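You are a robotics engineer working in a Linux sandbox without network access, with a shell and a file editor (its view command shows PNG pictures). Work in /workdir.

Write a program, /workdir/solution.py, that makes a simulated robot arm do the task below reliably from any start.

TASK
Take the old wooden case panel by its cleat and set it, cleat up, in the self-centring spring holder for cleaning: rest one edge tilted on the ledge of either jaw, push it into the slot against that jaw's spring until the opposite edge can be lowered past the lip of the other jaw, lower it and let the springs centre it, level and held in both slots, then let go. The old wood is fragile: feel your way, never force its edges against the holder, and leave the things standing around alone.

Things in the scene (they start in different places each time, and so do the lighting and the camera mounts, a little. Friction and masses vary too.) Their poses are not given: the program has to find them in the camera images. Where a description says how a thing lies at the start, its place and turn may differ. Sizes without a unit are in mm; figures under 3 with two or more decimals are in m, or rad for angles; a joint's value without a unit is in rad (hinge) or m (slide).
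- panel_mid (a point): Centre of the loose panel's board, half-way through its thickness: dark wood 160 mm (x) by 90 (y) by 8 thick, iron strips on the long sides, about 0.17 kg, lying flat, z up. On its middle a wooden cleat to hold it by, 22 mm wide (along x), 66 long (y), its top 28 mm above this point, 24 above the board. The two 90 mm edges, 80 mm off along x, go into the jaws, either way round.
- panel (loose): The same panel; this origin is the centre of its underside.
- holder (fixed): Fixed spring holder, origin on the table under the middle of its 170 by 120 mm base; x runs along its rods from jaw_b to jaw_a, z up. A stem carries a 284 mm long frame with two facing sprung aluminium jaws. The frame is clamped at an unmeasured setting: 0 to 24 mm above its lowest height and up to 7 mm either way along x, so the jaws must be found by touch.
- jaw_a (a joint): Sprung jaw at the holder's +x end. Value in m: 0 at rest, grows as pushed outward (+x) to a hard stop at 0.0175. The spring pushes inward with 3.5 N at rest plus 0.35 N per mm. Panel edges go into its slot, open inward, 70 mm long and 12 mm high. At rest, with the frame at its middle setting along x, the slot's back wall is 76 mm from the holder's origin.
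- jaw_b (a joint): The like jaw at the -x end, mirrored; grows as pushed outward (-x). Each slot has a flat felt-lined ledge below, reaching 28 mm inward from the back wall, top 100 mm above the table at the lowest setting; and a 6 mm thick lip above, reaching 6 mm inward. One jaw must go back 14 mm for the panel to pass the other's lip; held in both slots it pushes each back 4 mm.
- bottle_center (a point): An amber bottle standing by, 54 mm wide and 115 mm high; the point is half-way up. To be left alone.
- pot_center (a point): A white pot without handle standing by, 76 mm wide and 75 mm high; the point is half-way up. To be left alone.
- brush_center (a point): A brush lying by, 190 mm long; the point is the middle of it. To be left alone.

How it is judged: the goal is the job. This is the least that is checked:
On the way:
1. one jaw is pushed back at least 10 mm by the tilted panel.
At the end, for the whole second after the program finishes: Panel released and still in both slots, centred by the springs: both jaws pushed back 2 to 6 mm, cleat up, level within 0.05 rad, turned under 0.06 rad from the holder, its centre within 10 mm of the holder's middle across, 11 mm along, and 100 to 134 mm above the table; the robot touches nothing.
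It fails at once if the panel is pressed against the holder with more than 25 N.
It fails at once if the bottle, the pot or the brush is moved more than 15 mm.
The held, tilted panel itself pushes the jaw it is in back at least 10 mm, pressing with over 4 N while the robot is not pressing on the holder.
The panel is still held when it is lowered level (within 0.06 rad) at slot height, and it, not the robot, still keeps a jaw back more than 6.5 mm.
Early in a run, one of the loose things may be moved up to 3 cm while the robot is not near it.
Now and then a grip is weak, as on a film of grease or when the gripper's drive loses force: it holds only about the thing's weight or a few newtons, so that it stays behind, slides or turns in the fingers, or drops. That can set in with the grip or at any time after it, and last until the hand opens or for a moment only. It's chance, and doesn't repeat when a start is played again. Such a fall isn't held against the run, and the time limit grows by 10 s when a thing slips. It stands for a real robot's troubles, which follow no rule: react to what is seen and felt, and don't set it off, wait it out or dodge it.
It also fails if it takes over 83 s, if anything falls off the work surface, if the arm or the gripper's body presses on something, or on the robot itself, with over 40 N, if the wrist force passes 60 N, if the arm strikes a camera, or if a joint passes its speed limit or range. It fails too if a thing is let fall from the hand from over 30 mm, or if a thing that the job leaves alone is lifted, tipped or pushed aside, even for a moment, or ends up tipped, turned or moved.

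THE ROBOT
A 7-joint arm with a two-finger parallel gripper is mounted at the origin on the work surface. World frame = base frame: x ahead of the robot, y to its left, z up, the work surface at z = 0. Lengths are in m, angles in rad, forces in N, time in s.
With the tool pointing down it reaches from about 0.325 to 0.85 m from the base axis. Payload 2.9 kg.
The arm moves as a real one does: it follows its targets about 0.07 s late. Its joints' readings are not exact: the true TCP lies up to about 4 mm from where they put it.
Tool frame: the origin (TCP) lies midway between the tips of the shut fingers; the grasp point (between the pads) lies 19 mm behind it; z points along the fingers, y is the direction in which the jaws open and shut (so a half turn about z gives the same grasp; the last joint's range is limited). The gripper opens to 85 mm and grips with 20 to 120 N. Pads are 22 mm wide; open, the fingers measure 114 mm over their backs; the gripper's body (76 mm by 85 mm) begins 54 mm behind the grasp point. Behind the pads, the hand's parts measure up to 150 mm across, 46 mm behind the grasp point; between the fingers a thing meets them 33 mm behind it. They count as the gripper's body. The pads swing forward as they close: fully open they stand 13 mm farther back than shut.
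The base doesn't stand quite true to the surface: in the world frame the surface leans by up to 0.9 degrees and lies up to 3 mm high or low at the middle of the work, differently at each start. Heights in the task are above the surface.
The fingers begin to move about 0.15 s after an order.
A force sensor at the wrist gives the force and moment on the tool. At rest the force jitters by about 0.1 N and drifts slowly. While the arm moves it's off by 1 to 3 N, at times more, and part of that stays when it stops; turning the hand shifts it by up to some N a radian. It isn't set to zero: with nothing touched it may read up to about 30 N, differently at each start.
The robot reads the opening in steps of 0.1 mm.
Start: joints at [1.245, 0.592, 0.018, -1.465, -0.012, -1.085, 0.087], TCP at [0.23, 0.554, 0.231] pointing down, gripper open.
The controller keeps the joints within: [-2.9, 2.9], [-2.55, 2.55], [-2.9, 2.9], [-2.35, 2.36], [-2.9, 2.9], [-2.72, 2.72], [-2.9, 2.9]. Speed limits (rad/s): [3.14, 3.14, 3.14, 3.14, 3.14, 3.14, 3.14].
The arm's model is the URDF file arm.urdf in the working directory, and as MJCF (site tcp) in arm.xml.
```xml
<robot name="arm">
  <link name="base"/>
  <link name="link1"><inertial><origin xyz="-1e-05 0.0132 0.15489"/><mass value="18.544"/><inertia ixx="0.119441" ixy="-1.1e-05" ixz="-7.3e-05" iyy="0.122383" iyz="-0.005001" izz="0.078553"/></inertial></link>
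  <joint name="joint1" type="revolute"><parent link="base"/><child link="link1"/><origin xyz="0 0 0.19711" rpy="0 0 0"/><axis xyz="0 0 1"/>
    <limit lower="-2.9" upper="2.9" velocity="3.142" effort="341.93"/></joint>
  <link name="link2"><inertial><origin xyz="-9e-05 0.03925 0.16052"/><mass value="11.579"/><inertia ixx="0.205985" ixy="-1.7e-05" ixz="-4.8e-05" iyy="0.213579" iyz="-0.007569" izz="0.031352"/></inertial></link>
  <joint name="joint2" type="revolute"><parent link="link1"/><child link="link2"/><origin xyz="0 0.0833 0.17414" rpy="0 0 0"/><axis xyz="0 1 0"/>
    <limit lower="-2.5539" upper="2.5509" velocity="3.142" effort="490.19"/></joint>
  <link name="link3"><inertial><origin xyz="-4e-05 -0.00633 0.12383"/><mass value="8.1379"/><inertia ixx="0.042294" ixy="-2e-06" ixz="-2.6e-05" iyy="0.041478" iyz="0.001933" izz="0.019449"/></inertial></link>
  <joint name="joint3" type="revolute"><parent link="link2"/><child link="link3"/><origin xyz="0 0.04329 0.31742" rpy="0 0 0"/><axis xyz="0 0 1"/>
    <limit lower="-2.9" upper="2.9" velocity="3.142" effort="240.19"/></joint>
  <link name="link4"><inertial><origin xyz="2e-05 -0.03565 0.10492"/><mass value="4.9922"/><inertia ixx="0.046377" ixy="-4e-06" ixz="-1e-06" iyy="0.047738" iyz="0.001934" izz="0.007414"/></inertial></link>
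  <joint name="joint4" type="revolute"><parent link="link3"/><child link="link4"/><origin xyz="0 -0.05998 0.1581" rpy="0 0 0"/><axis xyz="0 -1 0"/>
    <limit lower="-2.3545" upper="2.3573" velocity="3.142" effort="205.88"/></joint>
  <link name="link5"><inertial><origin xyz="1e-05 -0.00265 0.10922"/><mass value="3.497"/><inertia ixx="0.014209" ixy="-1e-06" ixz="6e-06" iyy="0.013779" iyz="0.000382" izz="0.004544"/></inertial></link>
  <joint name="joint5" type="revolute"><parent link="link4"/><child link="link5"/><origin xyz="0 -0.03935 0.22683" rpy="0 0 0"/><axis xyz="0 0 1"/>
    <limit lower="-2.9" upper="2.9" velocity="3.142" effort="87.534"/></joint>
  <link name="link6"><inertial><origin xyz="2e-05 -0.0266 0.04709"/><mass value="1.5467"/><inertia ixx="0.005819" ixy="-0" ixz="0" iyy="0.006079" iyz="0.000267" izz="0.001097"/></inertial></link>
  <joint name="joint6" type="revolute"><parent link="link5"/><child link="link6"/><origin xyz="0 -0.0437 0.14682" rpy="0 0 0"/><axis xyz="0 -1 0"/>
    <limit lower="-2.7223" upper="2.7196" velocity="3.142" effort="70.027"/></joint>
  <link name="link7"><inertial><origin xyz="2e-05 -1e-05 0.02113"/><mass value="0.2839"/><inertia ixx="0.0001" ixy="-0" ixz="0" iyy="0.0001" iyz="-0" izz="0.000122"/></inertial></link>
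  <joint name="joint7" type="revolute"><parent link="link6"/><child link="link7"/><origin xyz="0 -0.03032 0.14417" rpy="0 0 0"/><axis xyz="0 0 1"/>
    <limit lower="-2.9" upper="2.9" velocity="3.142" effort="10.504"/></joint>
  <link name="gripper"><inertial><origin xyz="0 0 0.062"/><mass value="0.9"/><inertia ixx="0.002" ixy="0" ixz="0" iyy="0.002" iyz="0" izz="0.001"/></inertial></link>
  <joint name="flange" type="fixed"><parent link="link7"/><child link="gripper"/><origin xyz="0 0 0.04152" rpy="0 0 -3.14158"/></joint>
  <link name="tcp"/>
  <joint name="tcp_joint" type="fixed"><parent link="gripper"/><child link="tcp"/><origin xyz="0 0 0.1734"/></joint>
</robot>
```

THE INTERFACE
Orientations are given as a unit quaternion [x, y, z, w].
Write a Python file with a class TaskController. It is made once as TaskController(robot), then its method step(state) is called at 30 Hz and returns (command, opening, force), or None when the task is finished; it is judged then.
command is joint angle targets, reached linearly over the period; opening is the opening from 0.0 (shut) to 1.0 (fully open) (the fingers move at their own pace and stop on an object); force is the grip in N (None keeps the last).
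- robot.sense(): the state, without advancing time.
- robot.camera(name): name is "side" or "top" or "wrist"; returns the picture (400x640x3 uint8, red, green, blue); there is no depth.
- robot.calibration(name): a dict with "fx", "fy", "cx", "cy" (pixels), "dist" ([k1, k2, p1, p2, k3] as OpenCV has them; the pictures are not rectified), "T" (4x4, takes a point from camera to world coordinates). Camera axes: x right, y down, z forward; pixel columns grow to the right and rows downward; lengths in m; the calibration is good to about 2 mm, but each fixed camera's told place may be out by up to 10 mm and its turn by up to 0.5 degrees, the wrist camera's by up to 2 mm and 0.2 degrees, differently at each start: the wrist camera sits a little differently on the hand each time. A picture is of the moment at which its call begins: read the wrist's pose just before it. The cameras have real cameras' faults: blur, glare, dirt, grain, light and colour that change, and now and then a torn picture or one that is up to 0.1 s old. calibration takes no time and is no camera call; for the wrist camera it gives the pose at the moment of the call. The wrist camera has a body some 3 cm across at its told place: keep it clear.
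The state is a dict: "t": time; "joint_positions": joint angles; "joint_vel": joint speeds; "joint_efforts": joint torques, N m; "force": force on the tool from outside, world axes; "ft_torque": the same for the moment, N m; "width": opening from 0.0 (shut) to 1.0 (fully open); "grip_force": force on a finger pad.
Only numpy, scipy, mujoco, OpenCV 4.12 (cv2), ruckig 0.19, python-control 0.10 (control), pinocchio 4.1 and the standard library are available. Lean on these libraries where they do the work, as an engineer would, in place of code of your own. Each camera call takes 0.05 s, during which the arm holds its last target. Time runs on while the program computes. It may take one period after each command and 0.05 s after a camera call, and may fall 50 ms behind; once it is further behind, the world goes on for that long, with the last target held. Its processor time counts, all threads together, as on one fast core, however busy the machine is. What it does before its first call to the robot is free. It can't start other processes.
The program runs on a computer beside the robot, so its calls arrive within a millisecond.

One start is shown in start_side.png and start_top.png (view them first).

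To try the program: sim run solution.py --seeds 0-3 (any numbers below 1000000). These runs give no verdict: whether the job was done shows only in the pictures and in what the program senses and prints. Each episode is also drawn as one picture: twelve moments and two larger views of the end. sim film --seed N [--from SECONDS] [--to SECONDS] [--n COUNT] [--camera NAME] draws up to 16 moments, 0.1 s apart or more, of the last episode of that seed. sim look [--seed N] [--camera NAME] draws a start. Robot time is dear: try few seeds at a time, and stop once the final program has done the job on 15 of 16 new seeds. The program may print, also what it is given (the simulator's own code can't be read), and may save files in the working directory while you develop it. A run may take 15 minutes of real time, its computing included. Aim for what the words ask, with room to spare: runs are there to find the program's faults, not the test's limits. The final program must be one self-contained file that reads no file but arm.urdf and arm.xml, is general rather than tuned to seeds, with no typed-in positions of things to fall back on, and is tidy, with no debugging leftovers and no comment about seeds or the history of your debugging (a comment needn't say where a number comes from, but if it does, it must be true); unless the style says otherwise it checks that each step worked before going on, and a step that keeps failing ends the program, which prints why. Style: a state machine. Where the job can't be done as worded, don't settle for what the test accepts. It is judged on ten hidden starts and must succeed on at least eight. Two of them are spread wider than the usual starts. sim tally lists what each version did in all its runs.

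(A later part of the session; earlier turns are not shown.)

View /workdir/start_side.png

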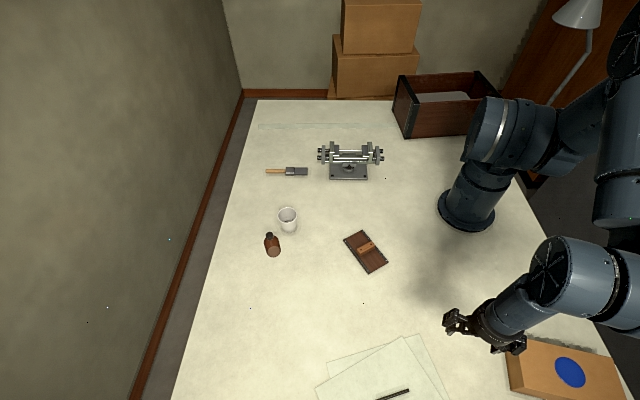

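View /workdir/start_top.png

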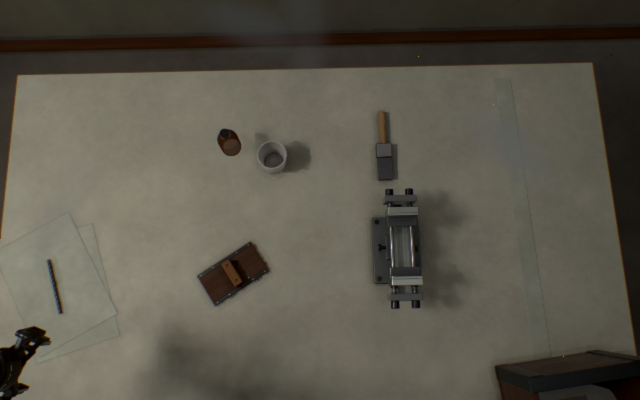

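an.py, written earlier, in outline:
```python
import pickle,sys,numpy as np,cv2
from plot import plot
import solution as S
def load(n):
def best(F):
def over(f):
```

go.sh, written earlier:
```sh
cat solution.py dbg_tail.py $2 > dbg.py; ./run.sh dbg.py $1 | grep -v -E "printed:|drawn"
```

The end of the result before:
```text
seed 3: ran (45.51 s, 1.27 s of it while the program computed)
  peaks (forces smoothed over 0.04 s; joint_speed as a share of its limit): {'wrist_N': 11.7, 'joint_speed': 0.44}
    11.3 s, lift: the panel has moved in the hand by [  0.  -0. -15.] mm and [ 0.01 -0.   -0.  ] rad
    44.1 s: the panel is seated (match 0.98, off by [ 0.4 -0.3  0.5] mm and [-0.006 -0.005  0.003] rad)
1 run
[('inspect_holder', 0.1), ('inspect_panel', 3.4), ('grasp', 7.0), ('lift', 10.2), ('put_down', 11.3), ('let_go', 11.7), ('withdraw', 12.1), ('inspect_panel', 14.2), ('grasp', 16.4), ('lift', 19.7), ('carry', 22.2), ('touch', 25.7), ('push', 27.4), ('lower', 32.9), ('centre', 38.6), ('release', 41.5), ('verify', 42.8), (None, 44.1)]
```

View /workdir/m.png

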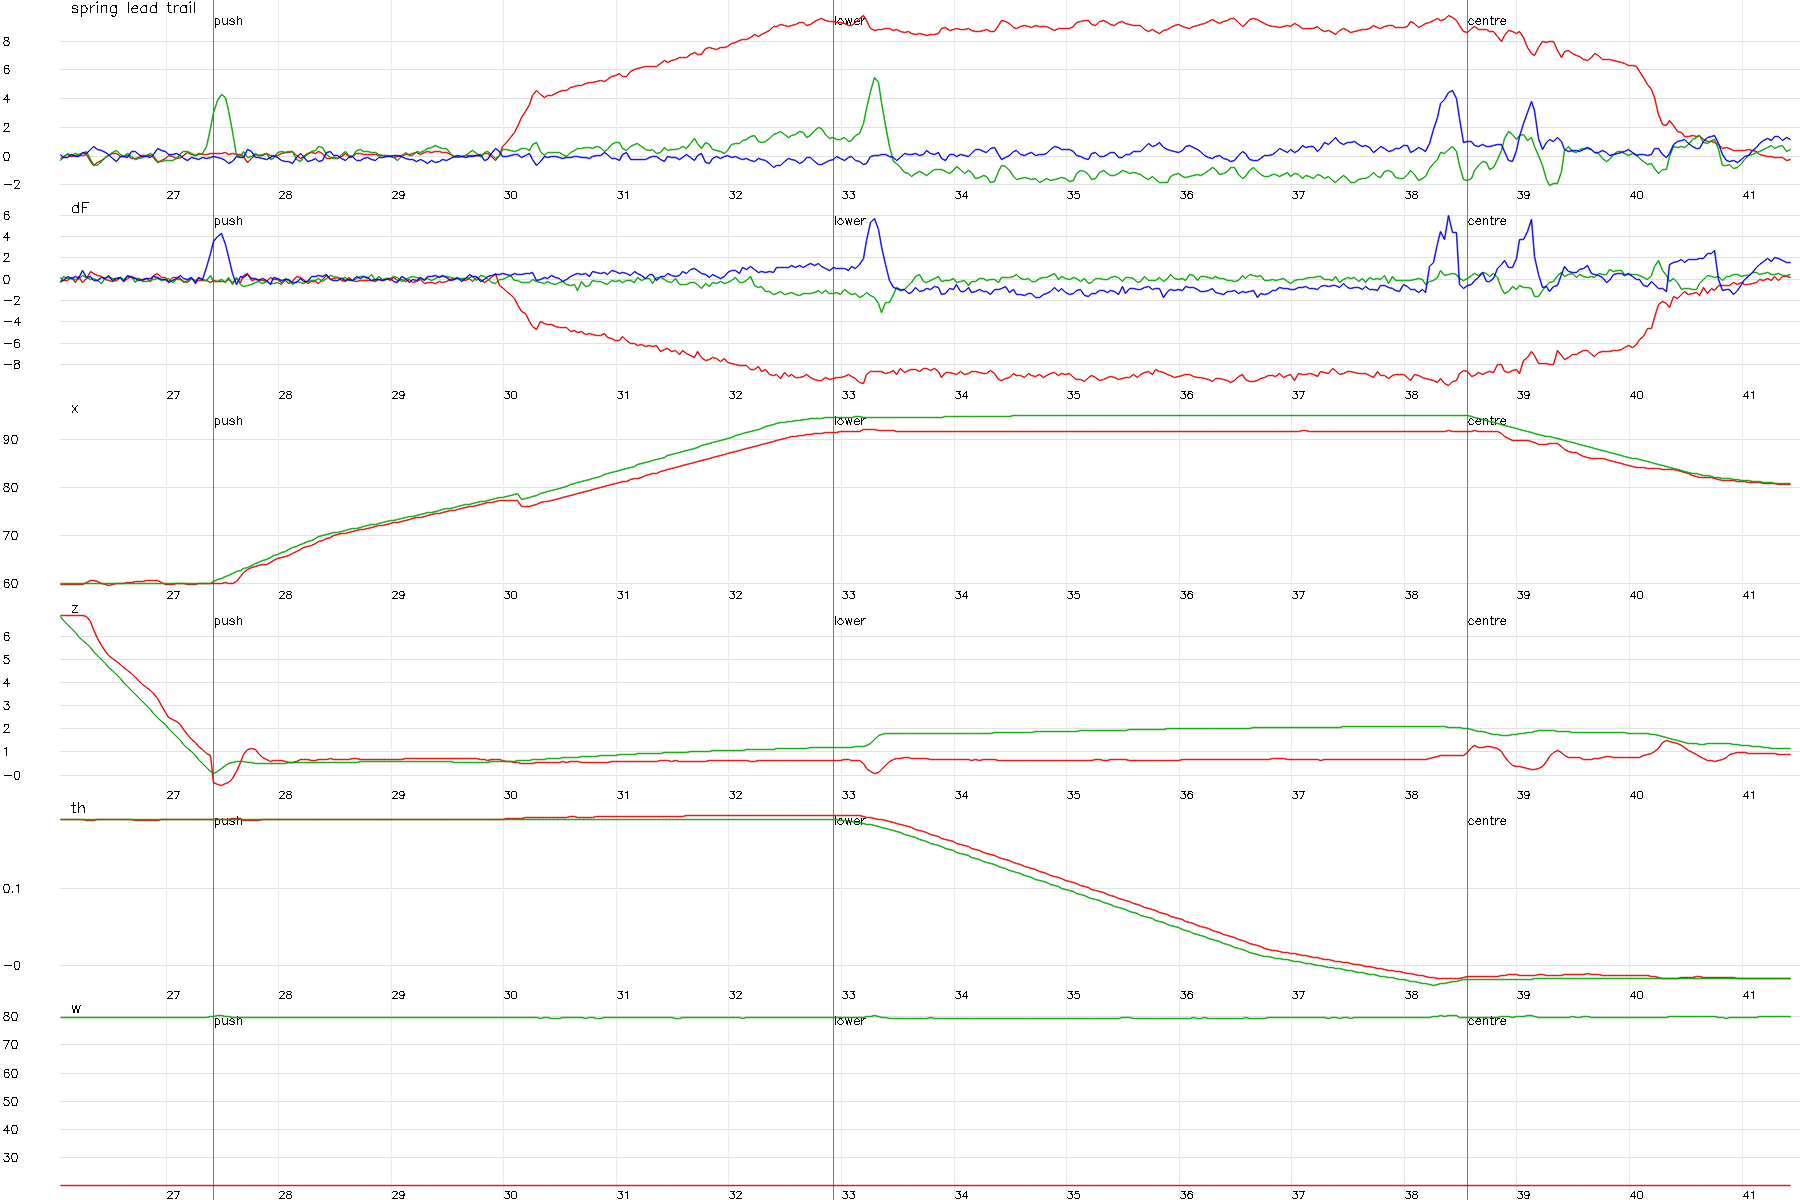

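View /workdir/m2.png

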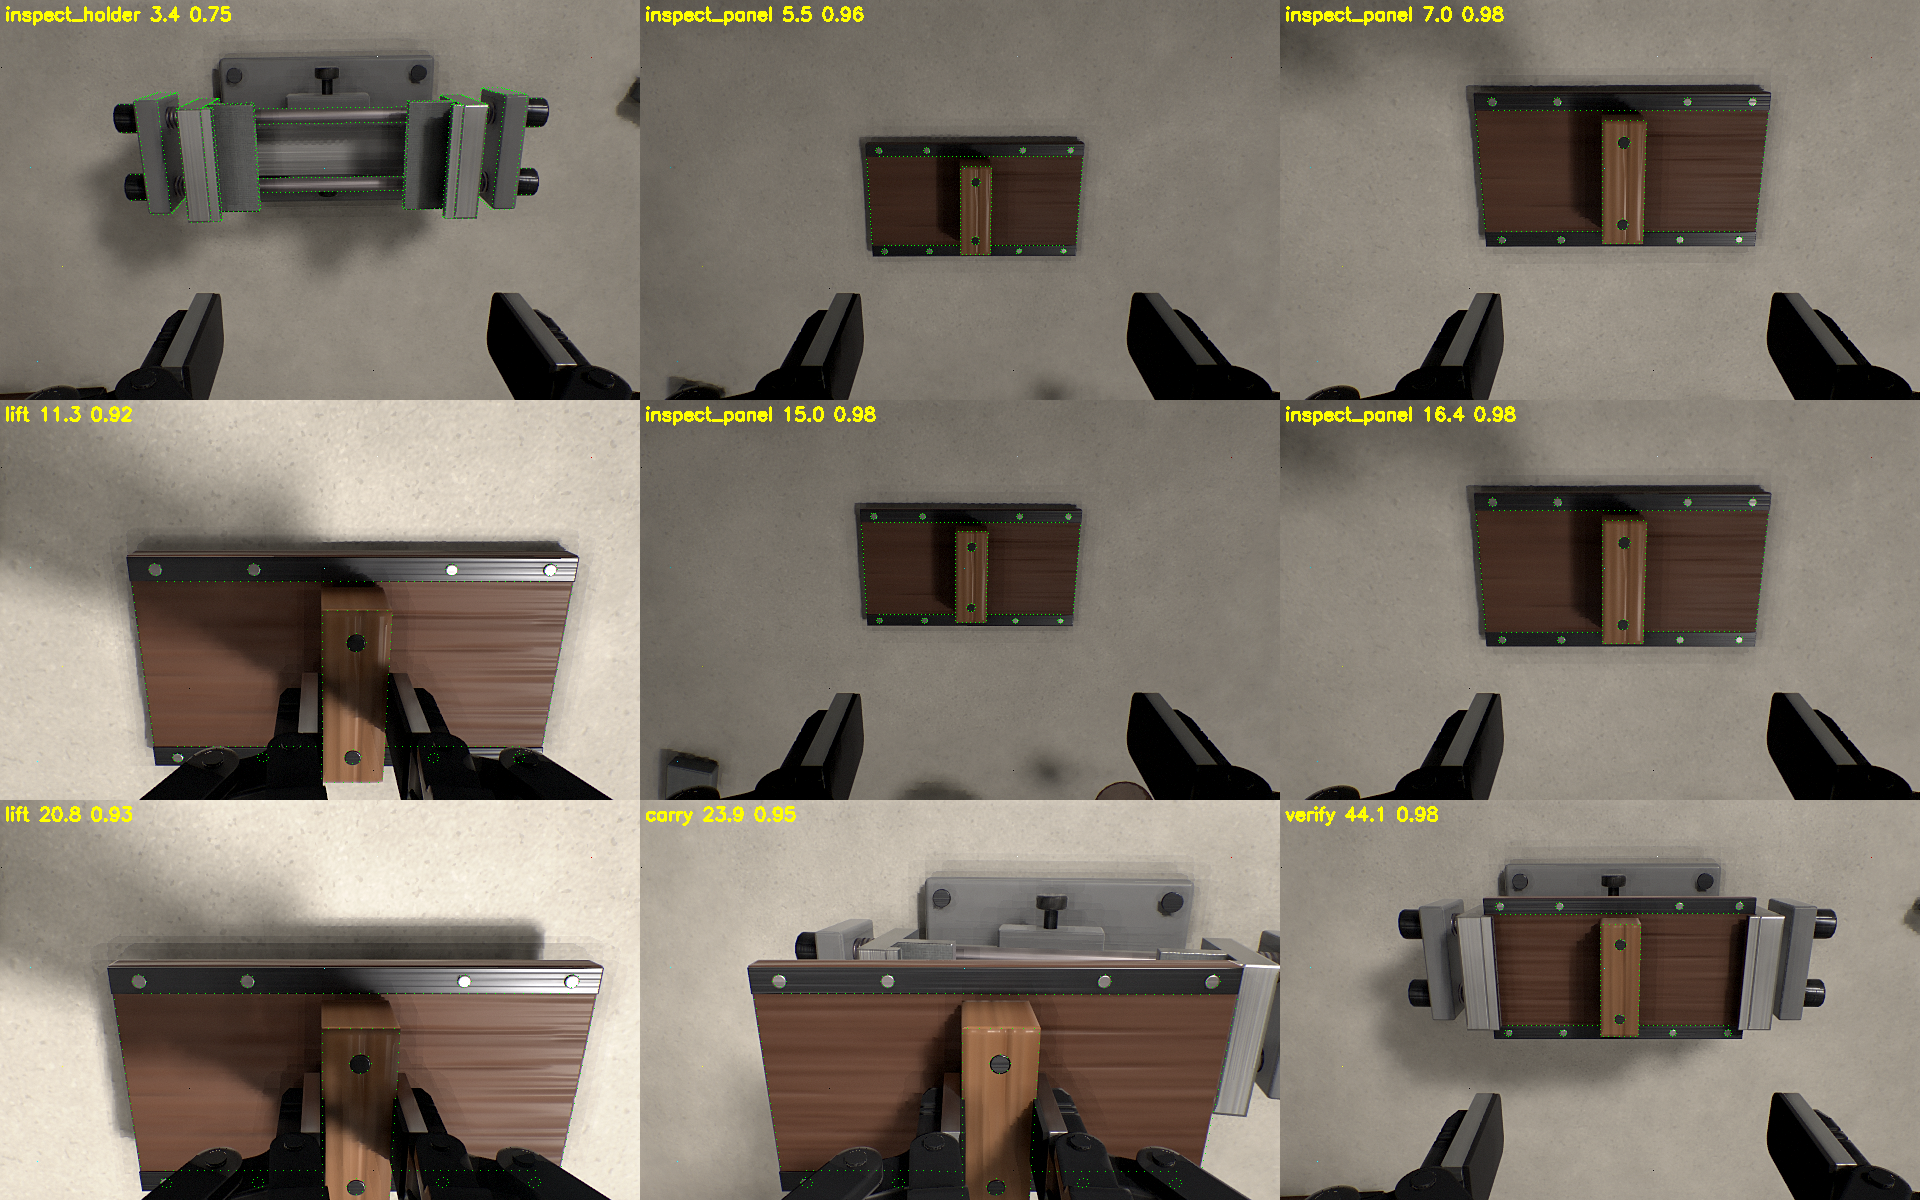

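```bash
cd /workdir; cat > summ.py <<'E'
from an import *
for n in sys.argv[1:]:
    L,F=load(n);g=lambda k,tag:np.array([l[k] for l in L if l['tag'] in tag])
    J=[l['jaws'] for l in L if l['tag']=='touch'];J2=[l['jaws'] for l in L if l['tag']=='centre']
    s=f"{n}: fits {[round(f[5][0],2) for f in best(F)]}"
    if J and J2:
        c=g('con',('push','lower','centre'));e=g('edge',('lower',));m=S.inv(S.GRASP)@[l['G'] for l in L if l['tag']=='centre'][-1]
        s+=f"\n   holder {J[-1][:3,3]} yaw {S.yaw_of(J[-1]):.2f} touch-vision {(S.inv(J[-1])@J2[-1])[[0,2],3]*1e3} inhand {m[:3,3]*1e3} {S.rotvec(m[:3,:3])*1e3}\n   con max {c.max(0)} min {c.min(0)} |F| {np.linalg.norm(g('dF',('push','lower','centre')),axis=1).max():.1f} spring(lower) {np.median(g('con',('lower',))[:,0]):.1f} x {e[:,0].min()*1e3:.1f}-{e[:,0].max()*1e3:.1f} tilt {e[:,2].min():.3f} end {g('con',('centre',))[-1]}"
    print(s)
E
./go.sh 8-11; python summ.py 8 9 10 11
```

```text
seed 8: ran (35.31 s, 1.23 s of it while the program computed)
  peaks (forces smoothed over 0.04 s; joint_speed as a share of its limit): {'wrist_N': 11.56, 'joint_speed': 0.5}
    33.9 s: the panel is seated (match 0.97, off by [ 0.2 -0.6  1. ] mm and [-0.008 -0.    -0.001] rad)
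seed 9: ran (35.58 s, 1.19 s of it while the program computed)
  peaks (forces smoothed over 0.04 s; joint_speed as a share of its limit): {'wrist_N': 10.98, 'joint_speed': 0.36}
    34.1 s: the panel is seated (match 0.99, off by [ 1.3  0.4 -1. ] mm and [-0.004 -0.005  0.001] rad)
seed 10: ran (35.08 s, 1.19 s of it while the program computed)
  peaks (forces smoothed over 0.04 s; joint_speed as a share of its limit): {'wrist_N': 9.82, 'joint_speed': 0.46}
    33.6 s: the panel is seated (match 0.95, off by [-0.1 -0.7  0.3] mm and [-0.005  0.003 -0.001] rad)
seed 11: ran (35.0 s, 1.22 s of it while the program computed)
  peaks (forces smoothed over 0.04 s; joint_speed as a share of its limit): {'wrist_N': 11.15, 'joint_speed': 0.42}
    33.5 s: the panel is seated (match 0.98, off by [-0.3 -1.   0.4] mm and [-0.006 -0.003  0.001] rad)
4 run
8: fits [0.73, 0.99, 0.97, 0.99, 1.0, 0.97]
   holder [0.49 0.27 0.11] yaw 0.20 touch-vision [ 0.35 -0.68] inhand [-0.44  0.51  0.32] [10.53 -0.64 -0.25]
   con max [10.56  3.91  5.22] min [-0.52 -2.03 -1.2 ] |F| 13.1 spring(lower) 9.3 x 91.5-92.2 tilt -0.007 end [0.01 0.79 0.53]
9: fits [0.74, 0.97, 0.98, 0.96, 0.95, 0.99]
   holder [ 0.65 -0.26  0.11] yaw -2.95 touch-vision [-0.11 -0.97] inhand [1.33 0.43 0.18] [11.32 -6.61  2.26]
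   con max [9.61 5.09 5.76] min [-0.31 -2.11 -0.96] |F| 13.5 spring(lower) 9.2 x 91.5-92.2 tilt -0.012 end [-0.2   2.81  1.08]
10: fits [0.8, 1.0, 0.97, 1.0, 0.96, 0.95]
   holder [0.53 0.21 0.13] yaw -0.24 touch-vision [ 0.28 -0.67] inhand [-0.97  1.17  0.42] [ 4.43 -0.23  0.67]
   con max [9.93 5.36 4.88] min [-0.68 -2.4  -0.94] |F| 11.1 spring(lower) 8.7 x 91.6-92.5 tilt -0.002 end [-0.64 -0.61  1.28]
11: fits [0.74, 0.97, 0.92, 0.9, 0.96, 0.98]
   holder [0.58 0.11 0.11] yaw -0.33 touch-vision [-0.33  0.11] inhand [0.76 1.18 0.59] [9.73 0.16 0.64]
   con max [10.82  6.93  4.49] min [-0.24 -2.43 -2.39] |F| 13.6 spring(lower) 9.3 x 91.5-92.5 tilt -0.015 end [ 0.33  1.73 -0.13]
```

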